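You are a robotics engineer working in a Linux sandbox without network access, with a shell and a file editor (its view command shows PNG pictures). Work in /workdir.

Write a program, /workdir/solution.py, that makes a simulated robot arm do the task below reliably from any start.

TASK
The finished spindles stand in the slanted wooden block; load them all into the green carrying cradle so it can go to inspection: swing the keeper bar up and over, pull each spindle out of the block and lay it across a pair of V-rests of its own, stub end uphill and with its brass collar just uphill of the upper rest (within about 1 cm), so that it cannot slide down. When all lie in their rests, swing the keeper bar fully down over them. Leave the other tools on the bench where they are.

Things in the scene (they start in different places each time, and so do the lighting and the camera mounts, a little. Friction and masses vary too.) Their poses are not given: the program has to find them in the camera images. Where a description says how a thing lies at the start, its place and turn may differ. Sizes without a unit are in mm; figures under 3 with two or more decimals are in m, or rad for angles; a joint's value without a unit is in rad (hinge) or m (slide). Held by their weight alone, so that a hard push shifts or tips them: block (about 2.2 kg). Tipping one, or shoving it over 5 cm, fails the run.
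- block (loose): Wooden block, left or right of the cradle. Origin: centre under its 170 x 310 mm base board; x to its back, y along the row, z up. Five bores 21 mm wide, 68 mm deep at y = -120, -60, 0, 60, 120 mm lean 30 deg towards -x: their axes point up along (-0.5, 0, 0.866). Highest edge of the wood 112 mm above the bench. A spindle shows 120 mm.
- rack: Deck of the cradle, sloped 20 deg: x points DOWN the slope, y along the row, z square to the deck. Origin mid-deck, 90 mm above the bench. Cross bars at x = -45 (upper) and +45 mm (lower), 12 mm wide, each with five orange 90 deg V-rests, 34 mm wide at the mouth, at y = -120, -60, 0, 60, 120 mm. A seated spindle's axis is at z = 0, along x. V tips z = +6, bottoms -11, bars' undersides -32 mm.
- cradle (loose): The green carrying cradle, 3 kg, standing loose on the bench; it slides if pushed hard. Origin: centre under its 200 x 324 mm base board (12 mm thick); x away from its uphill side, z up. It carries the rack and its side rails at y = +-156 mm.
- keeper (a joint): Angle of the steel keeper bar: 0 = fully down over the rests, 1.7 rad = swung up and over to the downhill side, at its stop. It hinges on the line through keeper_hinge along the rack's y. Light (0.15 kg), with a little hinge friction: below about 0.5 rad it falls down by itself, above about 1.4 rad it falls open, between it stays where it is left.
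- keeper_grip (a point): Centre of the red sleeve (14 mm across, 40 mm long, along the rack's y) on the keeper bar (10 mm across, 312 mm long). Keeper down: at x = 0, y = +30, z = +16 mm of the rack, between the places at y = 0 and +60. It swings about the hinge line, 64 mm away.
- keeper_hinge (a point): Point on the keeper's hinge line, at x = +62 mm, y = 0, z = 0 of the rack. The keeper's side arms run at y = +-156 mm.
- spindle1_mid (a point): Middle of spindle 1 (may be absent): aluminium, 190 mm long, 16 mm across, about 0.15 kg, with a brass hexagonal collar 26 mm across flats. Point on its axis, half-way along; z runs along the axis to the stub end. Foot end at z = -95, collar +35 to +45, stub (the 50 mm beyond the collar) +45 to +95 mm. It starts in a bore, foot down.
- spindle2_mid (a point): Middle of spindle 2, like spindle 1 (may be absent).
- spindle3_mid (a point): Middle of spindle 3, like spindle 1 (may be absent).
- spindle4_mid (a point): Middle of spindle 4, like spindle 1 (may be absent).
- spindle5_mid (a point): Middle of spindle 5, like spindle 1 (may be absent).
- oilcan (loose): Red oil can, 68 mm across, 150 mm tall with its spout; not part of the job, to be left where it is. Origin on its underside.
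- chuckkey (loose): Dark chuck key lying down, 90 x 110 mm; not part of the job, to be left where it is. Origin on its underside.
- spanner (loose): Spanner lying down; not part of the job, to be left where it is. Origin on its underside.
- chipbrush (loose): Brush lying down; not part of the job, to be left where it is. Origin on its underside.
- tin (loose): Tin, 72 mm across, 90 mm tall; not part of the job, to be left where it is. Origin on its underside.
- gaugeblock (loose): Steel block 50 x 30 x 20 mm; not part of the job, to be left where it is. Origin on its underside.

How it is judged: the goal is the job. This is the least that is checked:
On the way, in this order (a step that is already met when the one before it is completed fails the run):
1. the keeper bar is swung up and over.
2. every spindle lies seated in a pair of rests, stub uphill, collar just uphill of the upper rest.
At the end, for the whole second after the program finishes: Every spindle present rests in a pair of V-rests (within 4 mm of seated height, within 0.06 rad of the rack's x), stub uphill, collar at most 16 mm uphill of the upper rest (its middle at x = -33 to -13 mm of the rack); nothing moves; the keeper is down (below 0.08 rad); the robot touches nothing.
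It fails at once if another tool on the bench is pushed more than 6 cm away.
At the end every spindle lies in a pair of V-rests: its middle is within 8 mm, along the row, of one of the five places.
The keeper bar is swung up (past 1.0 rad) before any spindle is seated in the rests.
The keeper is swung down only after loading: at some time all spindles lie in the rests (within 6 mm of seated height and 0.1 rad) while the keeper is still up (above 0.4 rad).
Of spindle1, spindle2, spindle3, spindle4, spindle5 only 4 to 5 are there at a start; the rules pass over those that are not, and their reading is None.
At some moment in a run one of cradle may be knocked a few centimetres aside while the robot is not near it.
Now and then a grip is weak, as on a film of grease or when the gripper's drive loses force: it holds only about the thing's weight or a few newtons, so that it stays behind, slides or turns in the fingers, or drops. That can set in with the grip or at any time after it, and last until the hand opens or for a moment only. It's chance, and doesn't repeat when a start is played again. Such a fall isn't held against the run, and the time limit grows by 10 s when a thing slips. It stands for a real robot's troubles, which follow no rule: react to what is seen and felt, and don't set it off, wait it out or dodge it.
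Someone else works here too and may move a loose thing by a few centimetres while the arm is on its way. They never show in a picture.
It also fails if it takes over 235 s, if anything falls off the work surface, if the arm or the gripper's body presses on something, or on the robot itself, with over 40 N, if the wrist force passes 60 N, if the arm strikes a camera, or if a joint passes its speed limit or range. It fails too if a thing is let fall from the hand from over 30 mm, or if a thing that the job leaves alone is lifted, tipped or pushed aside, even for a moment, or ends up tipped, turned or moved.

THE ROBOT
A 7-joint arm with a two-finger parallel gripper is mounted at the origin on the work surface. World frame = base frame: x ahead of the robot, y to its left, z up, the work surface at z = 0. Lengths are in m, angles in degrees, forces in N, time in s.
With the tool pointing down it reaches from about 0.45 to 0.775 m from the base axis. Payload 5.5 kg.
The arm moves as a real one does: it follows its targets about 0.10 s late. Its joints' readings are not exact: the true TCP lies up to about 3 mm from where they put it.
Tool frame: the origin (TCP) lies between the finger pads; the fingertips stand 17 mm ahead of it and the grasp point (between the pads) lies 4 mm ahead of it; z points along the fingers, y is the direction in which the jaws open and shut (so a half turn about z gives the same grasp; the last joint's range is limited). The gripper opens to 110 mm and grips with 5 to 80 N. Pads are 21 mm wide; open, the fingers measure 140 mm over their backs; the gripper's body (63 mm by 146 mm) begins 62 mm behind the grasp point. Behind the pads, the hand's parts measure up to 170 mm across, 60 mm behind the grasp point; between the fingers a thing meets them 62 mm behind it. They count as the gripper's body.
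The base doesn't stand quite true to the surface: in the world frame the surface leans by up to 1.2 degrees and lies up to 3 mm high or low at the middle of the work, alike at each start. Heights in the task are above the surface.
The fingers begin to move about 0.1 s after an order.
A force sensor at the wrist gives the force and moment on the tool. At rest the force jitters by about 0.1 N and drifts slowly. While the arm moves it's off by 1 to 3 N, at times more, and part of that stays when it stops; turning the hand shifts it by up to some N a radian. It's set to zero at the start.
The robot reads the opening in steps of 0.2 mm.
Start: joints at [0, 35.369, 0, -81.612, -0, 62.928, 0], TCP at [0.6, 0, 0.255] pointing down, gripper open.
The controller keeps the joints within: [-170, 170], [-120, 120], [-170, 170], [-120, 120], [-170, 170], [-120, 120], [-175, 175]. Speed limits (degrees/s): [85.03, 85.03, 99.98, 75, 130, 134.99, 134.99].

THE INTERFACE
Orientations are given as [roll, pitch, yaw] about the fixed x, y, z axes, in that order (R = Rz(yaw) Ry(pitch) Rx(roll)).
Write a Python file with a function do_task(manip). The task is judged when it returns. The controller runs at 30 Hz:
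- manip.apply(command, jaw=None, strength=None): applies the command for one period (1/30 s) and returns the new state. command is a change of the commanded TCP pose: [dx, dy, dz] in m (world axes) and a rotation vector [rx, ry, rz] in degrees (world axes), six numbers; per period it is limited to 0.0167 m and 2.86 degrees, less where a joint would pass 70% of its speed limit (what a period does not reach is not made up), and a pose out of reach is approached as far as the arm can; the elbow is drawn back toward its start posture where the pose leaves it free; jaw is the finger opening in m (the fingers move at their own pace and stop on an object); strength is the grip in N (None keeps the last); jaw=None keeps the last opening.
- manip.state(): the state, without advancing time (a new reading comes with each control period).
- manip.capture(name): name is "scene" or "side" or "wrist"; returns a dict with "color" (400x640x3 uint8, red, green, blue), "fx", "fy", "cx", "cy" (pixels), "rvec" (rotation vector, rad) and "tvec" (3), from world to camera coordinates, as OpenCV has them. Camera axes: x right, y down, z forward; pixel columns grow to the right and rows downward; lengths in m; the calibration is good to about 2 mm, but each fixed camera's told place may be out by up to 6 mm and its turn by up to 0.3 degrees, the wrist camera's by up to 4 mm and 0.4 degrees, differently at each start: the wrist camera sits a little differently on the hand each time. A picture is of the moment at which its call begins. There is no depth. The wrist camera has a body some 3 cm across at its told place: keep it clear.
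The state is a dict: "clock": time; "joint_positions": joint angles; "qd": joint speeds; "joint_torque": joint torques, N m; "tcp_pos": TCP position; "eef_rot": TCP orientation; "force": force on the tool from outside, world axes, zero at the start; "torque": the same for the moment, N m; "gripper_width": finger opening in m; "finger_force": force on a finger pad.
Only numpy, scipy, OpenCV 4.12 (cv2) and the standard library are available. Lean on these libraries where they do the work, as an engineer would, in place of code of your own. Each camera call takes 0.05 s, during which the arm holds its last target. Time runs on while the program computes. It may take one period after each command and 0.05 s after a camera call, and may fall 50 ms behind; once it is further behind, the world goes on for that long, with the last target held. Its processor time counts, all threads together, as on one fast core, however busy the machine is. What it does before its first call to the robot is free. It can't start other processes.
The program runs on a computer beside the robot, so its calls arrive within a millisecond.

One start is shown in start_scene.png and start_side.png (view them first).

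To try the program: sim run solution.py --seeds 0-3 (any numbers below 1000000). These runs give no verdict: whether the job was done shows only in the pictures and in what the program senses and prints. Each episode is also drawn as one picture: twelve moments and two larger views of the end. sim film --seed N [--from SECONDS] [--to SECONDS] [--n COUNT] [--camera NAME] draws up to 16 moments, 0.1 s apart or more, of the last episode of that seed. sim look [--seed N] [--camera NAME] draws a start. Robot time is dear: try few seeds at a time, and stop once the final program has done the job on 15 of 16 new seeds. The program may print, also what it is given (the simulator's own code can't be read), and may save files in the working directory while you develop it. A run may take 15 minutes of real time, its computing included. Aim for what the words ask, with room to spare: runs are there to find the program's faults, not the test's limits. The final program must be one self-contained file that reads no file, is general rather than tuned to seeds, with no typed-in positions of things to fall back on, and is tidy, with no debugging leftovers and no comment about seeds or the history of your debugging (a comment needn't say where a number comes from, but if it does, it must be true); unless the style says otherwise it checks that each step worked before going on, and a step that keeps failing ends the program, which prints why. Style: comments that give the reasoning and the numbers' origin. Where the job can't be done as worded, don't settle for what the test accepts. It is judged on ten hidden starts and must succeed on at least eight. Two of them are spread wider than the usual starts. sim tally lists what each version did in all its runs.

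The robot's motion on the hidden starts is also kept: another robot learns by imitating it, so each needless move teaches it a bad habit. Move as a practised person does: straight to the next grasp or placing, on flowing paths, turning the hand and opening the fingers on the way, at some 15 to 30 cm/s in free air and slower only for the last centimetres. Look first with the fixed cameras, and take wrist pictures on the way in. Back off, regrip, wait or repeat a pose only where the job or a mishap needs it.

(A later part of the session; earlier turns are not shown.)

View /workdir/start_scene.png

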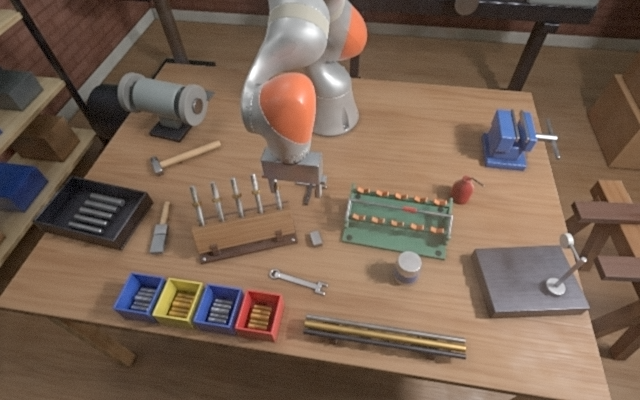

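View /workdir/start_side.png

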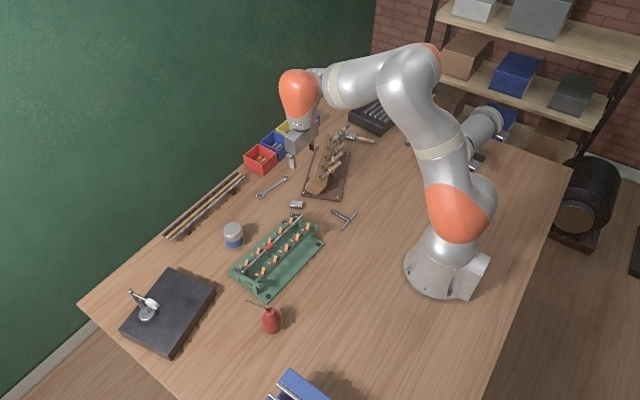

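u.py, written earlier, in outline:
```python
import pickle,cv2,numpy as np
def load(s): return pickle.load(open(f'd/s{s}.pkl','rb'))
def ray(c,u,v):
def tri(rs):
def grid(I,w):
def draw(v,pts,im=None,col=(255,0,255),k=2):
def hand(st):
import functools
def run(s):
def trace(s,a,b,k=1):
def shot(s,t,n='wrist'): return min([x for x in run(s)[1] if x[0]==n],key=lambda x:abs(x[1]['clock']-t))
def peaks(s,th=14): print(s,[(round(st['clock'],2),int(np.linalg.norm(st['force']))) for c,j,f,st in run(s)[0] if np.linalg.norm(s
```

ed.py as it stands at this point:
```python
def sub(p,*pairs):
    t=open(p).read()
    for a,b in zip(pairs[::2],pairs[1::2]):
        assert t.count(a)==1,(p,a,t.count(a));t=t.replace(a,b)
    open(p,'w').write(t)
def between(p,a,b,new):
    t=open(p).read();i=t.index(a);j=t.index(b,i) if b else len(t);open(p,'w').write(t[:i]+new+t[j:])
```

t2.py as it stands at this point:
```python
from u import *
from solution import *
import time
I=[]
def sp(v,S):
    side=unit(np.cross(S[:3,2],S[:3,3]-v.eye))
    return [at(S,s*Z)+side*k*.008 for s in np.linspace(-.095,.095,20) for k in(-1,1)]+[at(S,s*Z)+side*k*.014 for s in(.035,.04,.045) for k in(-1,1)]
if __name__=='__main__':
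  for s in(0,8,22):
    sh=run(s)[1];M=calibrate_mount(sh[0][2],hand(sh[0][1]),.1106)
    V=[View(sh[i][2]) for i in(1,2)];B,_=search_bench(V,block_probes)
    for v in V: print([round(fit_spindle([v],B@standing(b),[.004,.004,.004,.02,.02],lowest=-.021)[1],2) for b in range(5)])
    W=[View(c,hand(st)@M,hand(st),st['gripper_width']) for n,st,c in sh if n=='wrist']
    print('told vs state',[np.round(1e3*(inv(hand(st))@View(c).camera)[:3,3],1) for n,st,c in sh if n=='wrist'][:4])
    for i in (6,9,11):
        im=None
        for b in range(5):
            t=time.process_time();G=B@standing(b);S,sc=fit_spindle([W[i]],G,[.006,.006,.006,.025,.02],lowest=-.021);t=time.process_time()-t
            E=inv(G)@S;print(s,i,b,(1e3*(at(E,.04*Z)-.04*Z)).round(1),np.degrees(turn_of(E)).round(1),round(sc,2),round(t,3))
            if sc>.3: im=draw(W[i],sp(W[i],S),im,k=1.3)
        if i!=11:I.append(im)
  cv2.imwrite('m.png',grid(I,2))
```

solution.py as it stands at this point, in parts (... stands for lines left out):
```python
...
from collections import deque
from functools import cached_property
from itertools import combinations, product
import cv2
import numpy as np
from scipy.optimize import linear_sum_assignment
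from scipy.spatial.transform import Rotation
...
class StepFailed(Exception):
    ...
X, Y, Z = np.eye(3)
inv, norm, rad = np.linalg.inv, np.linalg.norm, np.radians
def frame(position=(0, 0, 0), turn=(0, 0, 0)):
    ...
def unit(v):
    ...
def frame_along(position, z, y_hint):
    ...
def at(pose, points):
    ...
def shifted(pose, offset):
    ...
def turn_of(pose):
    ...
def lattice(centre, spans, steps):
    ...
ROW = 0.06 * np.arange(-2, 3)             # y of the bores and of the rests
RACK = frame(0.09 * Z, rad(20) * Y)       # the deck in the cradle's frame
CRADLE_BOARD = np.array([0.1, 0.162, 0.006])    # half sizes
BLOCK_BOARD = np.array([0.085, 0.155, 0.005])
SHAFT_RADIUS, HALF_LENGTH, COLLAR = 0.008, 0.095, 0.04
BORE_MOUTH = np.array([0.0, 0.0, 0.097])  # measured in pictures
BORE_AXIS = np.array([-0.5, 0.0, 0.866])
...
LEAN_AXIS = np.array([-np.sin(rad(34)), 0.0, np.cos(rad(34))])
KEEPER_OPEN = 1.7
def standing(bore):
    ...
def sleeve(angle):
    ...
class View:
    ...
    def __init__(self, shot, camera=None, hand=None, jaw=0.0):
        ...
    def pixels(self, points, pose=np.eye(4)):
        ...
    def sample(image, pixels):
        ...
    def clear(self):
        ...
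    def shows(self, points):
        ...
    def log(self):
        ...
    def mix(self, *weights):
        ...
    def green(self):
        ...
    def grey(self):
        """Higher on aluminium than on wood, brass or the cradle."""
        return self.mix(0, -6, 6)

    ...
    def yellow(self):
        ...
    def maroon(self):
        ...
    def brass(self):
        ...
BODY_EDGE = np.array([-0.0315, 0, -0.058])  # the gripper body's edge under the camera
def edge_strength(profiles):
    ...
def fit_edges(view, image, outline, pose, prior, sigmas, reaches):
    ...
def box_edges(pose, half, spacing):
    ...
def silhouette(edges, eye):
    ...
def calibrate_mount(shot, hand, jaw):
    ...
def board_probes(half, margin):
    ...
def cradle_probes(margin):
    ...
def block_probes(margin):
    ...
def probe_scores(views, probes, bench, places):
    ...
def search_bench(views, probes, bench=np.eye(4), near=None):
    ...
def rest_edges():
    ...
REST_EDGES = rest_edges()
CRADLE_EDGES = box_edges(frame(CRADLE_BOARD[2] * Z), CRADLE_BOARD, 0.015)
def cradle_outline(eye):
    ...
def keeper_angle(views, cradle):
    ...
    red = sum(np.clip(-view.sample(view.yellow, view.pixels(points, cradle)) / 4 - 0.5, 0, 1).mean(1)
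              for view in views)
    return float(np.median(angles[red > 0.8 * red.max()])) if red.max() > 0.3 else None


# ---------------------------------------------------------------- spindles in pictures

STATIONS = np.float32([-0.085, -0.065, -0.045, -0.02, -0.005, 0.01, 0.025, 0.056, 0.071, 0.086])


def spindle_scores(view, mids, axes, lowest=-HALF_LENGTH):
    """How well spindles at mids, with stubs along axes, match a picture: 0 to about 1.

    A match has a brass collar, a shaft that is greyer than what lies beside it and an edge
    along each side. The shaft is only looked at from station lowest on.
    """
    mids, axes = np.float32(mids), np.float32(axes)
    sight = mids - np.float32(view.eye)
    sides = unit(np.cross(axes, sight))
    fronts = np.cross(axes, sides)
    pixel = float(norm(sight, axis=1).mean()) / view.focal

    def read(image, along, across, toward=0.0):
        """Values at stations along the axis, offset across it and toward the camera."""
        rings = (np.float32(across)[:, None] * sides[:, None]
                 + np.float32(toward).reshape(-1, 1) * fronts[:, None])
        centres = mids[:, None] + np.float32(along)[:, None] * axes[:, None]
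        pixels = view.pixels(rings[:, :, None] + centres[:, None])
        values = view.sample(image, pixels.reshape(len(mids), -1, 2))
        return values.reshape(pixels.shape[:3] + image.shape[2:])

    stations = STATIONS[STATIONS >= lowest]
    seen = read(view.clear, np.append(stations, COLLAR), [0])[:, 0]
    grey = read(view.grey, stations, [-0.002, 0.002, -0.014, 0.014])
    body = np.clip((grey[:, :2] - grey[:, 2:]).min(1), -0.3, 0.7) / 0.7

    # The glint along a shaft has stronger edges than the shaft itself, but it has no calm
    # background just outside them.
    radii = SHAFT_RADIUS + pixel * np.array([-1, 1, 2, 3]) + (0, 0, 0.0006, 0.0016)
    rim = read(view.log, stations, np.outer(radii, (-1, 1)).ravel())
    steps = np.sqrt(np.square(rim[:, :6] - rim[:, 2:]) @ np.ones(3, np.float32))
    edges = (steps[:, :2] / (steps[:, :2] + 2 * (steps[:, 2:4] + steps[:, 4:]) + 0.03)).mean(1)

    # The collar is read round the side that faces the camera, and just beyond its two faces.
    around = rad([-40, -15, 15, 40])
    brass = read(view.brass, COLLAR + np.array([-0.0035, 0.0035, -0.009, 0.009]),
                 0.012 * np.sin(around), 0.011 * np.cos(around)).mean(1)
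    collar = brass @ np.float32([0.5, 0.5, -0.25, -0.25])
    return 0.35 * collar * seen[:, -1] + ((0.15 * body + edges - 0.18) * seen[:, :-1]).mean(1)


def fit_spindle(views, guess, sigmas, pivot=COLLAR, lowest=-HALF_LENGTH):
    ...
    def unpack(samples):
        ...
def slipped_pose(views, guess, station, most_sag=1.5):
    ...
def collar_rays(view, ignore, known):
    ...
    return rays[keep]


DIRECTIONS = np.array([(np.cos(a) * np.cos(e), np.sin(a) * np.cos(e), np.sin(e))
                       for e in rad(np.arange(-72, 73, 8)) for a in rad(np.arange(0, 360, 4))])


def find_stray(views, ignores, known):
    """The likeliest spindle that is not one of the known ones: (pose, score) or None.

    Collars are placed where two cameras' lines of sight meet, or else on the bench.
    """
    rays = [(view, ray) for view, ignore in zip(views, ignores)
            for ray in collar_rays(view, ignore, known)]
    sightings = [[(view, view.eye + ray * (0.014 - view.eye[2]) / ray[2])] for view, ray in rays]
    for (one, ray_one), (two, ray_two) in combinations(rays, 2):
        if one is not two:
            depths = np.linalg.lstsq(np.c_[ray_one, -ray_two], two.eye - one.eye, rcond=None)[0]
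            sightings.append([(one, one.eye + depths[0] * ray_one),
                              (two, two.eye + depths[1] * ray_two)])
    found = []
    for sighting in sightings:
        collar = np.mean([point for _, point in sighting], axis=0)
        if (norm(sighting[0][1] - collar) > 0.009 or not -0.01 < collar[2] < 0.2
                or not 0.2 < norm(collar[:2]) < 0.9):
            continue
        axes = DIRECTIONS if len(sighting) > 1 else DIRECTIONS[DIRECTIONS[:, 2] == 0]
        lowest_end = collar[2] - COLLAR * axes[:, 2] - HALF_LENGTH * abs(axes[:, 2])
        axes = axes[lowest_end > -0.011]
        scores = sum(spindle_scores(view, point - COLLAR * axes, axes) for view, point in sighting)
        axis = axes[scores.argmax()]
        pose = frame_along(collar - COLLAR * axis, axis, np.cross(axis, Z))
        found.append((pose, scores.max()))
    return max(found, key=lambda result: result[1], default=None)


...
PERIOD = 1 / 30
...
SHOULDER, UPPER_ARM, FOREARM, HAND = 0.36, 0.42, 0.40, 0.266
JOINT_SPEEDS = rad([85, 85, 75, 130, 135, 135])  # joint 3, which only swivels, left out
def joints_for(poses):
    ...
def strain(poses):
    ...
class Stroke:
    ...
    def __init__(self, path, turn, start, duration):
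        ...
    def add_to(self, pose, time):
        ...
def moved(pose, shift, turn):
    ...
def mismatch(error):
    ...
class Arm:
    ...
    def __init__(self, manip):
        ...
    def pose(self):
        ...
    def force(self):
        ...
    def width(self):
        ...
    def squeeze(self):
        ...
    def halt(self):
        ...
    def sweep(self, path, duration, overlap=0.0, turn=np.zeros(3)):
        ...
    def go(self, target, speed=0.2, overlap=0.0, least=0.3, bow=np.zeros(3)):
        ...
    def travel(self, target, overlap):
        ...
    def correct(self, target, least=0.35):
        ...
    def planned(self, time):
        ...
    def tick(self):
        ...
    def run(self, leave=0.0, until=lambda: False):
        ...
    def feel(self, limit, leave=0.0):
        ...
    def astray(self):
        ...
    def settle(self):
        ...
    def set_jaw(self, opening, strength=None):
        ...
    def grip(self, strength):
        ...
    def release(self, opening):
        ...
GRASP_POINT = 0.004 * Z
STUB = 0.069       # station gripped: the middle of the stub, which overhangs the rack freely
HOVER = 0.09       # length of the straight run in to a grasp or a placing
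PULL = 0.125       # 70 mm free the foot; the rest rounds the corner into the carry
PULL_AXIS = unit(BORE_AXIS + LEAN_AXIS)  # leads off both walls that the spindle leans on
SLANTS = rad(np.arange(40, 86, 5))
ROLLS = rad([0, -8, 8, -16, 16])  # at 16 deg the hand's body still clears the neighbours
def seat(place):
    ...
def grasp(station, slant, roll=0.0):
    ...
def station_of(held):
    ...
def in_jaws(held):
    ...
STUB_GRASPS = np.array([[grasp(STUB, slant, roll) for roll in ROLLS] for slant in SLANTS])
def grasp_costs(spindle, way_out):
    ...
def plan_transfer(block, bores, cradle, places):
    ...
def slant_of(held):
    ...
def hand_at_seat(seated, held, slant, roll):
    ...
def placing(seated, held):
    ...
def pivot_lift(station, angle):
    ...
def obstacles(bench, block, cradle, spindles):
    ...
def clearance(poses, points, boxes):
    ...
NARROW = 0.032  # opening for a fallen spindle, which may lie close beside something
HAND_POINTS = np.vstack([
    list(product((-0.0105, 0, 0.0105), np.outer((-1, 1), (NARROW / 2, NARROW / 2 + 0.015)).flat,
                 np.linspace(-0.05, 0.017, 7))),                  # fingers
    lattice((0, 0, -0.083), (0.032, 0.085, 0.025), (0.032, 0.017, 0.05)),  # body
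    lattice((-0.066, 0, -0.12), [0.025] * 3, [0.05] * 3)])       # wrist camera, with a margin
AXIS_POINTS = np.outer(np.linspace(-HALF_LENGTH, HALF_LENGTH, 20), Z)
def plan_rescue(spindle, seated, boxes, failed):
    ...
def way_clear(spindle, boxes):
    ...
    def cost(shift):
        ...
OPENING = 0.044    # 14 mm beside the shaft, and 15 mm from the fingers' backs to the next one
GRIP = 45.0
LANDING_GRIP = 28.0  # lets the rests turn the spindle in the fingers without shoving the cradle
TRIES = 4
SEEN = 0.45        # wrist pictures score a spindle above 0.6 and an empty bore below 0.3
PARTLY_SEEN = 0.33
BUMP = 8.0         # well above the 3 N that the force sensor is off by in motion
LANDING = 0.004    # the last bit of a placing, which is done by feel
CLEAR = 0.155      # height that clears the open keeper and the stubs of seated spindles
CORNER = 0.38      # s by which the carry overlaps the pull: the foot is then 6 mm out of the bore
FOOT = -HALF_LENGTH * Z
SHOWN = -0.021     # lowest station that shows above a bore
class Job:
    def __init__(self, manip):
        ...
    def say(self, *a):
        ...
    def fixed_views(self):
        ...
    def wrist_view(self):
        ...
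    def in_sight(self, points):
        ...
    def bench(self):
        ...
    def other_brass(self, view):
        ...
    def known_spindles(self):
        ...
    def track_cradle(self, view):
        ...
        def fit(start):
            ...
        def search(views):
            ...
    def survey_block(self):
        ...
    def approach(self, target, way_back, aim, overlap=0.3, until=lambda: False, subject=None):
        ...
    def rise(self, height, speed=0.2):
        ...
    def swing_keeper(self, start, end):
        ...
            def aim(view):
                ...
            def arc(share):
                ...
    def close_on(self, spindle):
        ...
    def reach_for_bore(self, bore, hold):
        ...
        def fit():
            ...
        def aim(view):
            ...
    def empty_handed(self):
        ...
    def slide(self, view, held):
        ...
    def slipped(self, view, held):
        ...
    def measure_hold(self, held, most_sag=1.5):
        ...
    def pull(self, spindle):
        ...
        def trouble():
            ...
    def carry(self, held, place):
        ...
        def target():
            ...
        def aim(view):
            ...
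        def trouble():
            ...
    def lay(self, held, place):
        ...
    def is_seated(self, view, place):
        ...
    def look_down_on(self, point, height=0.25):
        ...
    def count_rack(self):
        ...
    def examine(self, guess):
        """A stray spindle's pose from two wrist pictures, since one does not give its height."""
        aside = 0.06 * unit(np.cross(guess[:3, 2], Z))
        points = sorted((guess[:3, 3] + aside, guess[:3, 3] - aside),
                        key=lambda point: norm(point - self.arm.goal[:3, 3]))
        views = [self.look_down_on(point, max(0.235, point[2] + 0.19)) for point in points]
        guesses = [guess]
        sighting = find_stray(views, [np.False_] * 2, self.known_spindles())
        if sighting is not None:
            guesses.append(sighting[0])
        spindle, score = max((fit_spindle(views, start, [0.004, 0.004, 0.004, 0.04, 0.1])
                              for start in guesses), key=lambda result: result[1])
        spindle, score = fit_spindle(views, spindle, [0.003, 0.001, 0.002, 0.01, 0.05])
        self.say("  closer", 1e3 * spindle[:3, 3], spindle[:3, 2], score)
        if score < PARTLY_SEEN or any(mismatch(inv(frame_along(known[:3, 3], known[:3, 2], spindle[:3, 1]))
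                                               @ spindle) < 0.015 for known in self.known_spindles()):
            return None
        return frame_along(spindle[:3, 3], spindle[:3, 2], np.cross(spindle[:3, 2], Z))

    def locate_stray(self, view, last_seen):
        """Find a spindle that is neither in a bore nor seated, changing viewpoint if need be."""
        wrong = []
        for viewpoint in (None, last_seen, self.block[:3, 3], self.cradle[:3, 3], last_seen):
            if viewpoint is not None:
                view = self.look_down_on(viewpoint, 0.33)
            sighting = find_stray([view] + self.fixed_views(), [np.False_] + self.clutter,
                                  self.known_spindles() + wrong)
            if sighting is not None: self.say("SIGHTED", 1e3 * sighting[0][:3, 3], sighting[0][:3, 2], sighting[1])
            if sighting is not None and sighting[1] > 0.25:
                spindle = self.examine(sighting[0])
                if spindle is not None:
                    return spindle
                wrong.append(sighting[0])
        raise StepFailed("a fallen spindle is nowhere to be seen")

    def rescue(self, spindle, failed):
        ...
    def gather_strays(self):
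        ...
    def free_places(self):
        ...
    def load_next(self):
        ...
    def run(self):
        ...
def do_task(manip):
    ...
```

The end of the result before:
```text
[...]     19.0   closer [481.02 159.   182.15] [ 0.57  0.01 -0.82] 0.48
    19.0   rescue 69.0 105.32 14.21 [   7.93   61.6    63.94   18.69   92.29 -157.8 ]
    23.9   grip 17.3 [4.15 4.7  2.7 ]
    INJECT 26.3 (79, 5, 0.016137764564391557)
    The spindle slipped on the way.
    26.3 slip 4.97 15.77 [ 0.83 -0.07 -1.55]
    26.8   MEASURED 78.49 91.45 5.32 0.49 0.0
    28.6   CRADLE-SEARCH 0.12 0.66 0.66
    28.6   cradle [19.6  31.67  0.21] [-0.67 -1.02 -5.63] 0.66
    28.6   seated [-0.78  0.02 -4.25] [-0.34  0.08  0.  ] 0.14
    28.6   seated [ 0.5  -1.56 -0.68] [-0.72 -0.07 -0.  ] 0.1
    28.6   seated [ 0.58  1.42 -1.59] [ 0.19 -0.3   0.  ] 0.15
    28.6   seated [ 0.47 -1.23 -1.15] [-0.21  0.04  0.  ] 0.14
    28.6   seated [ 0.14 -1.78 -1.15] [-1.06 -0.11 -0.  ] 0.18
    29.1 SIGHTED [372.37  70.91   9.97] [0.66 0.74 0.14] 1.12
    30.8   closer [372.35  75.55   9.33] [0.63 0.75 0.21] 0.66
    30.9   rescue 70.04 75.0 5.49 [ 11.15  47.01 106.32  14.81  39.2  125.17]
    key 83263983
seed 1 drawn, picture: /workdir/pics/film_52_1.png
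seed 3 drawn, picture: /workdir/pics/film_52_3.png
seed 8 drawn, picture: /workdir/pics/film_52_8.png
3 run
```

```bash
cd /workdir; python3 -c "
from u import *
trace(1,6.7,7.6);print();trace(1,27.4,28.4,2);print();trace(8,33.7,34.3)
show([(1,11.0),(1,11.7),(1,23.6),(1,24.3),(3,22.4),(3,24.5),(3,97.2),(3,97.4,'scene'),(3,97.4,'side'),(8,30.6),(8,33.6),(8,28.7,'scene')])"
```

View /workdir/m.png

```text
6.72 [0.5277 0.1002 0.2428] [-0.2  0.1  1. ] [ 0.09 -0.49 -0.01] w 44.0 ff 0.0 0.044
6.75 [0.5258 0.1007 0.2384] [0.6 1.  0.8] [ 0.07 -0.49 -0.03] w 44.0 ff 0.0 0.044
6.83 [0.5217 0.1008 0.2284] [-0.6  0.6 -2.3] [ 0.04 -0.5   0.01] w 44.0 ff 0.0 0.044
6.87 [0.5207 0.1008 0.2256] [1.4 0.7 1.8] [ 0.05 -0.51 -0.  ] w 44.0 ff 0.0 0.044
6.90 [0.5195 0.1007 0.2223] [-0.8  0.2 -4.5] [ 0.07 -0.55 -0.  ] w 44.0 ff 0.0 0.044
6.93 [0.5188 0.1005 0.2211] [-2.7  0.  -7.2] [ 0.02 -0.46 -0.  ] w 44.0 ff 0.0 0.044
6.97 [0.5193 0.1006 0.2224] [0.1 0.4 0.3] [ 0.05 -0.52 -0.  ] w 44.0 ff 0.0 0.0
7.00 [0.52   0.1007 0.2239] [1.1 0.2 1.4] [ 0.05 -0.53 -0.01] w 44.0 ff 0.0 0.0
7.03 [0.5204 0.1007 0.2248] [1.  0.2 0.7] [ 0.04 -0.51  0.  ] w 44.0 ff 0.0 0.0
7.07 [0.5206 0.1008 0.2253] [ 0.7 -0.   0.2] [ 0.03 -0.52  0.  ] w 39.2 ff 0.0 0.0
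7.10 [0.5206 0.1008 0.2255] [ 0.3 -0.  -0.1] [ 0.06 -0.52 -0.01] w 29.8 ff 0.0 0.0
7.13 [0.5207 0.1008 0.2256] [ 0.2  0.1 -0. ] [ 0.04 -0.5  -0.  ] w 18.0 ff 0.0 0.0
7.17 [0.5207 0.1008 0.2256] [ 0.2 -0.1 -0.3] [ 0.06 -0.52 -0.02] w 9.0 ff 0.0 0.0
7.20 [0.5207 0.1008 0.2256] [ 0.1 -0.1 -0.2] [ 0.04 -0.51  0.  ] w 4.4 ff 0.0 0.0
7.23 [0.5207 0.1008 0.2256] [ 0.3 -0.1 -0.3] [ 0.05 -0.5  -0.01] w 2.2 ff 0.0 0.0
7.27 [0.5207 0.1008 0.2257] [ 0.3 -0.  -0.3] [ 0.06 -0.53  0.  ] w 1.1 ff 0.0 0.0
7.30 [0.5207 0.1008 0.2256] [ 0.1 -0.  -0.5] [ 0.04 -0.52  0.03] w 0.4 ff 0.0 0.0
7.33 [0.5207 0.1008 0.2257] [ 0.2  0.  -0.4] [ 0.03 -0.52  0.01] w 0.4 ff 0.0 0.0
7.37 [0.5207 0.1008 0.2257] [ 0.1 -0.  -0.2] [ 0.05 -0.51 -0.01] w 0.4 ff 0.0 0.0
7.40 [0.5207 0.1008 0.2257] [ 0.4 -0.  -0.3] [ 0.03 -0.53 -0.  ] w 0.4 ff 0.0 0.032
7.43 [0.5207 0.1008 0.2256] [ 0.4  0.1 -0.2] [ 0.04 -0.52  0.01] w 0.4 ff 0.0 0.032
7.47 [0.5207 0.1008 0.2257] [ 0.2 -0.1 -0.2] [ 0.05 -0.52  0.  ] w 0.4 ff 0.0 0.032
7.50 [0.5207 0.1008 0.2258] [ 0.1  0.1 -0.2] [ 0.06 -0.52 -0.01] w 5.3 ff 0.0 0.032
7.53 [0.5207 0.1008 0.2259] [ 0.1 -0.  -0.6] [ 0.03 -0.53 -0.01] w 14.7 ff 0.0 0.032
7.57 [0.5207 0.1008 0.2261] [-0.1  0.1 -0.4] [ 0.05 -0.52 -0.  ] w 23.4 ff 0.0 0.032
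7.60 [0.5207 0.1008 0.2263] [ 0.3  0.2 -0.4] [ 0.01 -0.51 -0.01] w 27.8 ff 0.0 0.032

27.42 [ 0.3101 -0.155   0.023 ] [ 0.5  0.5 -0.3] [ 0.22 -0.45 -0.04] w 32.0 ff 0.0 0.0
27.48 [ 0.31   -0.155   0.0228] [ 0.5  0.5 -0.2] [ 0.23 -0.44  0.  ] w 27.2 ff 0.0 0.0
27.55 [ 0.31   -0.155   0.0227] [0.4 1.  0.4] [ 0.28 -0.4   0.  ] w 15.1 ff 44.7 0.0
27.62 [ 0.31   -0.155   0.0227] [0.4 0.7 1.1] [ 0.25 -0.34 -0.03] w 15.1 ff 44.7 0.0
27.73 [ 0.31   -0.155   0.0227] [0.3 0.4 1.3] [ 0.19 -0.34  0.01] w 15.1 ff 44.7 0.0
27.80 [ 0.3099 -0.1549  0.0227] [1.  0.  0.7] [ 0.12 -0.45  0.03] w 15.1 ff 44.7 0.0
27.87 [ 0.3093 -0.1545  0.0227] [ 0.7  0.3 -0.2] [ 0.16 -0.48  0.02] w 15.1 ff 44.7 0.0
27.93 [ 0.3085 -0.1537  0.0227] [ 0.9  0.4 -1.1] [ 0.24 -0.53  0.  ] w 15.1 ff 44.7 0.0
28.00 [ 0.3073 -0.1527  0.0228] [ 0.6  0.1 -1.1] [ 0.25 -0.52  0.01] w 15.1 ff 44.7 0.0
28.07 [ 0.3061 -0.1515  0.0228] [-3.  -0.1 -1.7] [ 0.25 -0.21 -0.05] w 15.1 ff 44.7 0.0
28.13 [ 0.3064 -0.1505  0.0226] [ 0.8 -0.8  5.3] [-0.2  -0.09  0.06] w 15.1 ff 44.8 0.0
28.20 [ 0.3063 -0.1492  0.0224] [ 0.9 -4.1 22.7] [-1.37  0.83  0.27] w 15.1 ff 45.0 0.0
28.27 [ 0.3068 -0.1488  0.0221] [-15.7   4.1  54.1] [-0.9   5.29 -0.52] w 15.1 ff 45.4 0.0

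33.72 [0.4345 0.1172 0.1125] [ 0.4  1.4 -1.1] [-0.2  -0.37 -0.03] w 32.0 ff 0.0 0.032
33.75 [0.4338 0.1175 0.1065] [ 0.6  1.2 -0.8] [-0.21 -0.36 -0.02] w 32.0 ff 0.0 0.032
33.78 [0.4331 0.1178 0.1013] [ 0.4  1.5 -1.4] [-0.19 -0.37 -0.02] w 32.0 ff 0.0 0.032
33.82 [0.4323 0.1182 0.0967] [ 0.5  2.1 -1. ] [-0.18 -0.35 -0.02] w 32.0 ff 0.0 0.032
33.90 [0.4306 0.1191 0.0885] [ 0.1  1.7 -0.5] [-0.2  -0.29 -0.02] w 32.0 ff 0.0 0.032
33.93 [0.4302 0.1193 0.0864] [0.8 0.8 1.4] [-0.2  -0.33 -0.01] w 32.0 ff 0.0 0.032
33.97 [0.4297 0.1197 0.0839] [0.7 1.3 1.4] [-0.18 -0.34 -0.05] w 32.0 ff 0.0 0.032
34.00 [0.4291 0.12   0.0809] [0.6 1.  1. ] [-0.17 -0.34 -0.03] w 32.0 ff 0.0 0.032
34.03 [0.4283 0.1204 0.0778] [0.2 1.3 0.4] [-0.17 -0.33 -0.02] w 32.0 ff 0.0 0.032
34.07 [0.4276 0.1208 0.0745] [ 0.3  1.4 -0.1] [-0.19 -0.34 -0.03] w 32.0 ff 0.0 0.032
34.10 [0.4269 0.1212 0.0714] [ 0.   0.9 -0.1] [-0.19 -0.35 -0.04] w 32.0 ff 0.0 0.032
34.13 [0.4262 0.1216 0.0685] [0.5 1.  0.1] [-0.19 -0.34 -0.02] w 32.0 ff 0.0 0.032
34.17 [0.4255 0.1219 0.0658] [ 0.1  1.5 -0.1] [-0.18 -0.34 -0.02] w 32.0 ff 0.0 0.032
34.20 [0.4249 0.1222 0.0633] [-1.5  0.3 17.4] [-1.05 -1.01  0.05] w 32.0 ff 0.0 0.032
```

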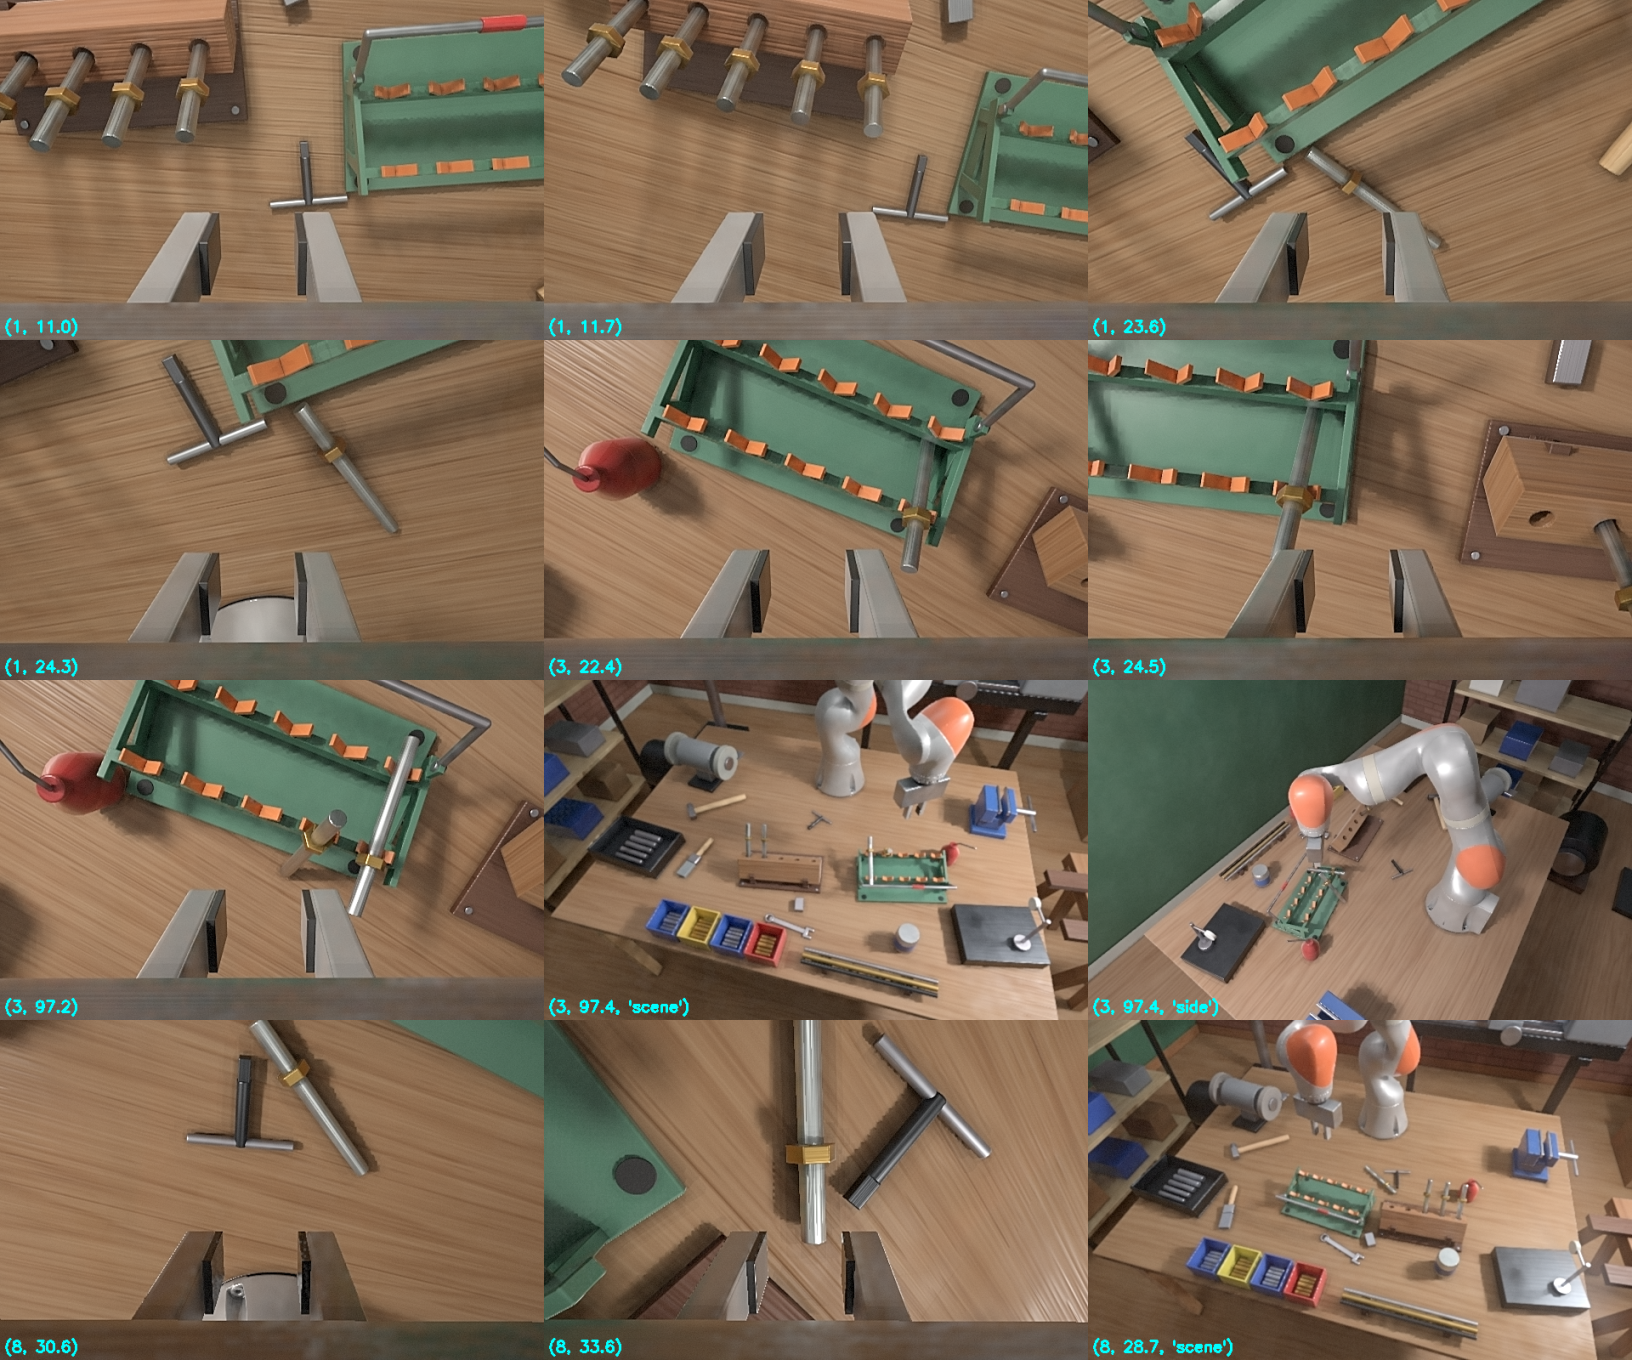

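```bash
cd /workdir; for s in 1 3 8; do cp d/r$s.pkl d/r90$s.pkl; done; python3 - <<'E'
from ed import *
D='src/d_spindle.py';J='src/g_job.py';P='src/f_plan.py'
sub('src/b_view.py','''        """Higher on aluminium than on wood, brass or the cradle."""
        return self.mix(0, -6, 6)''','''        """Higher on aluminium than on anything coloured."""
        return -abs(self.mix(3, -3, 0)) - abs(self.mix(0, 4, -4))''')
sub(D,'''    stations = STATIONS[STATIONS >= lowest]
''','''    stations = STATIONS[STATIONS >= lowest]
    on = abs(stations) < HALF_LENGTH
''','''    return 0.35 * collar * seen[:, -1] + ((0.15 * body + edges - 0.18) * seen[:, :-1]).mean(1)''',
'''    shaft = (0.25 * body + 0.9 * (edges - 0.22)) * seen[:, :-1]
    beyond = np.maximum(body[:, ~on], 0).sum(1)
    return 0.35 * collar * seen[:, -1] + shaft[:, on].mean(1) - 0.04 * beyond''',
'''STATIONS = np.float32([-0.085, -0.065, -0.045, -0.02, -0.005, 0.01, 0.025, 0.056, 0.071, 0.086])''',
'''# Stations are places along a spindle, from its middle toward the stub; three lie past its ends.
STATIONS = np.float32([-108, -85, -65, -45, -20, -5, 10, 25, 56, 71, 86, 108, 125]) / 1000''',
'''    along each side. The shaft is only looked at from station lowest on.''','''    along each side, and no shaft past its ends. It is only looked at from station lowest on.''')
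sub(D,'''def find_stray(views, ignores, known):
    """The likeliest spindle that is not one of the known ones: (pose, score) or None.''','''def stray_guesses(views, ignores, known):
    """Rough poses, likeliest first, of spindles that are not among the known ones.''')
between(D,'        axis = axes[scores.argmax()]',None,'''        for _ in range(3):  # the best few directions that differ by 20 deg or more
            axis = axes[scores.argmax()]
            found.append((scores.max(), frame_along(collar - COLLAR * axis, axis, np.cross(axis, Z))))
            scores[axes @ axis > np.cos(rad(20))] = 0
    return [pose for score, pose in sorted(found, key=lambda item: -item[0]) if score > 0.25]


''')
between(J,'        guesses = [guess]','        spindle, score = max((','''        guesses = [guess] + stray_guesses(views, [np.False_] * 2, self.known_spindles())[:8]
''')
between(J,'            sighting = find_stray([view]','        raise StepFailed("a fallen spindle is nowhere','''            guesses = stray_guesses([view] + self.fixed_views(), [np.False_] + self.clutter,
                                    self.known_spindles() + wrong)
            if guesses:
                self.say("SIGHTED", 1e3 * guesses[0][:3, 3], guesses[0][:3, 2])
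                spindle = self.examine(guesses[0])
                if spindle is not None:
                    return spindle
                wrong.append(guesses[0])
''')
E
cat src/*.py > solution.py; cat > t7.py <<'E'
from u import *
from solution import *
from t2 import sp
import sys,time,solution
I=[]
for s in map(int,sys.argv[1:]):
  log,sh=run(s);M=calibrate_mount(sh[2][2],hand(sh[2][1]),.1106)
  mk=lambda x:View(x[2],hand(x[1])@M,hand(x[1]),x[1]['gripper_width']) if x[0]=='wrist' else View(x[2])
  job=Job.__new__(Job);FV=[View(sh[i][2]) for i in(0,1)];job.block=search_bench(FV,block_probes)[0];cl=[job.other_brass(v) for v in FV];n=0
  for i in range(3,len(sh)-4):
    if [x[0] for x in sh[i:i+5]]==['wrist','scene','side','wrist','wrist'] and sh[i][1]['tcp_pos'][2]>.3 and abs(sh[i][1]['gripper_width']-.032)<.002:
        n+=1
        if s==903 and n not in(1,2,3,4,7,12,13):continue
        V=[mk(x) for x in sh[i:i+5]];kn=[job.block@standing(b) for b in ({901:[1,2,3,4],903:[0,1,3],908:[2,3,4]}.get(s,range(5)))]
        t=time.process_time();G=stray_guesses(V[:3],[np.False_]+cl,kn);t=time.process_time()-t
        G2=stray_guesses(V[3:],[np.False_]*2,kn)[:8]
        R=sorted([fit_spindle(V[3:],g,[.004,.004,.004,.04,.1]) for g in G[:1]+G2],key=lambda r:-r[1]);S=R[0][0]
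        print(s,round(sh[i][1]['clock'],1),[len(collar_rays(v,ig,kn)) for v,ig in zip(V,[np.False_]+cl)],round(t,2),G[0][:3,3],G[0][:3,2].round(2),'|',S[:3,3],S[:3,2].round(2),np.round([r[1] for r in R[:4]],2))
        I+=[draw(V[0],sp(V[0],G[0]),k=.66),cv2.cvtColor(cv2.resize(np.uint8(V[0].brass*255),None,fx=.66,fy=.66),8)]+[draw(v,sp(v,S),k=.66) for v in V[3:]]
cv2.imwrite('m.png',grid(I[:40],4))
E
OMP_NUM_THREADS=1 python3 t7.py 901 903 908
```

View /workdir/m.png

```text
901 9.4 [15, 10, 3] 0.07 [0.5364 0.1028 0.1027] [-0.55 -0.12  0.83] | [0.5426 0.1044 0.1197] [-0.59 -0.07  0.81] [0.57 0.43 0.42 0.42]
901 22.6 [16, 13, 4] 0.1 [ 0.2964 -0.1609  0.009 ] [0.94 0.34 0.  ] | [ 0.298  -0.1602  0.01  ] [0.91 0.42 0.03] [0.61 0.61 0.6  0.6 ]
903 9.7 [11, 43, 24] 0.54 [ 0.4956 -0.0038  0.1873] [ 0.56  0.04 -0.83] | [ 0.4956 -0.0038  0.1873] [ 0.56  0.04 -0.83] [0.]
903 13.3 [5, 39, 22] 0.46 [ 0.4801 -0.0105  0.1628] [ 0.94  0.2  -0.28] | [0.5414 0.0032 0.12  ] [-0.63 -0.14  0.77] [0.46 0.43 0.39 0.33]
903 22.3 [12, 37, 22] 0.67 [0.5477 0.2224 0.1169] [-0.95 -0.13 -0.28] | [0.551  0.2206 0.1182] [-0.96 -0.06 -0.27] [0.34 0.27 0.25 0.24]
903 29.2 [12, 38, 22] 0.65 [0.5471 0.2243 0.117 ] [-0.94 -0.2  -0.28] | [0.496  0.1995 0.0621] [0.66 0.33 0.68] [0.32 0.3  0.24 0.22]
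903 64.7 [16, 36, 22] 0.83 [0.5214 0.2282 0.1025] [-0.92 -0.26  0.28] | [0.5204 0.2248 0.1052] [-0.95 -0.23  0.23] [0.52 0.34 0.27 0.22]
903 101.3 [10, 35, 22] 0.53 [0.5193 0.2278 0.0987] [-0.88 -0.25  0.41] | [0.5175 0.2255 0.1003] [-0.92 -0.22  0.33] [0.51 0.26 0.23 0.21]
903 106.7 [4, 40, 19] 0.35 [0.5223 0.2258 0.1044] [-0.94 -0.2   0.28] | [0.5203 0.2248 0.1063] [-0.94 -0.22  0.27] [0.53 0.33 0.29 0.28]
908 10.6 [14, 17, 8] 0.36 [0.5366 0.1492 0.1255] [-0.76 -0.05  0.64] | [0.527  0.1596 0.1184] [-0.6  -0.01  0.8 ] [0.52 0.5  0.45 0.37]
908 16.6 [16, 15, 8] 0.35 [ 0.4976 -0.0383  0.0936] [0.03 1.   0.  ] | [0.5266 0.1599 0.1179] [-0.58 -0.01  0.82] [0.51 0.45 0.44 0.17]
```

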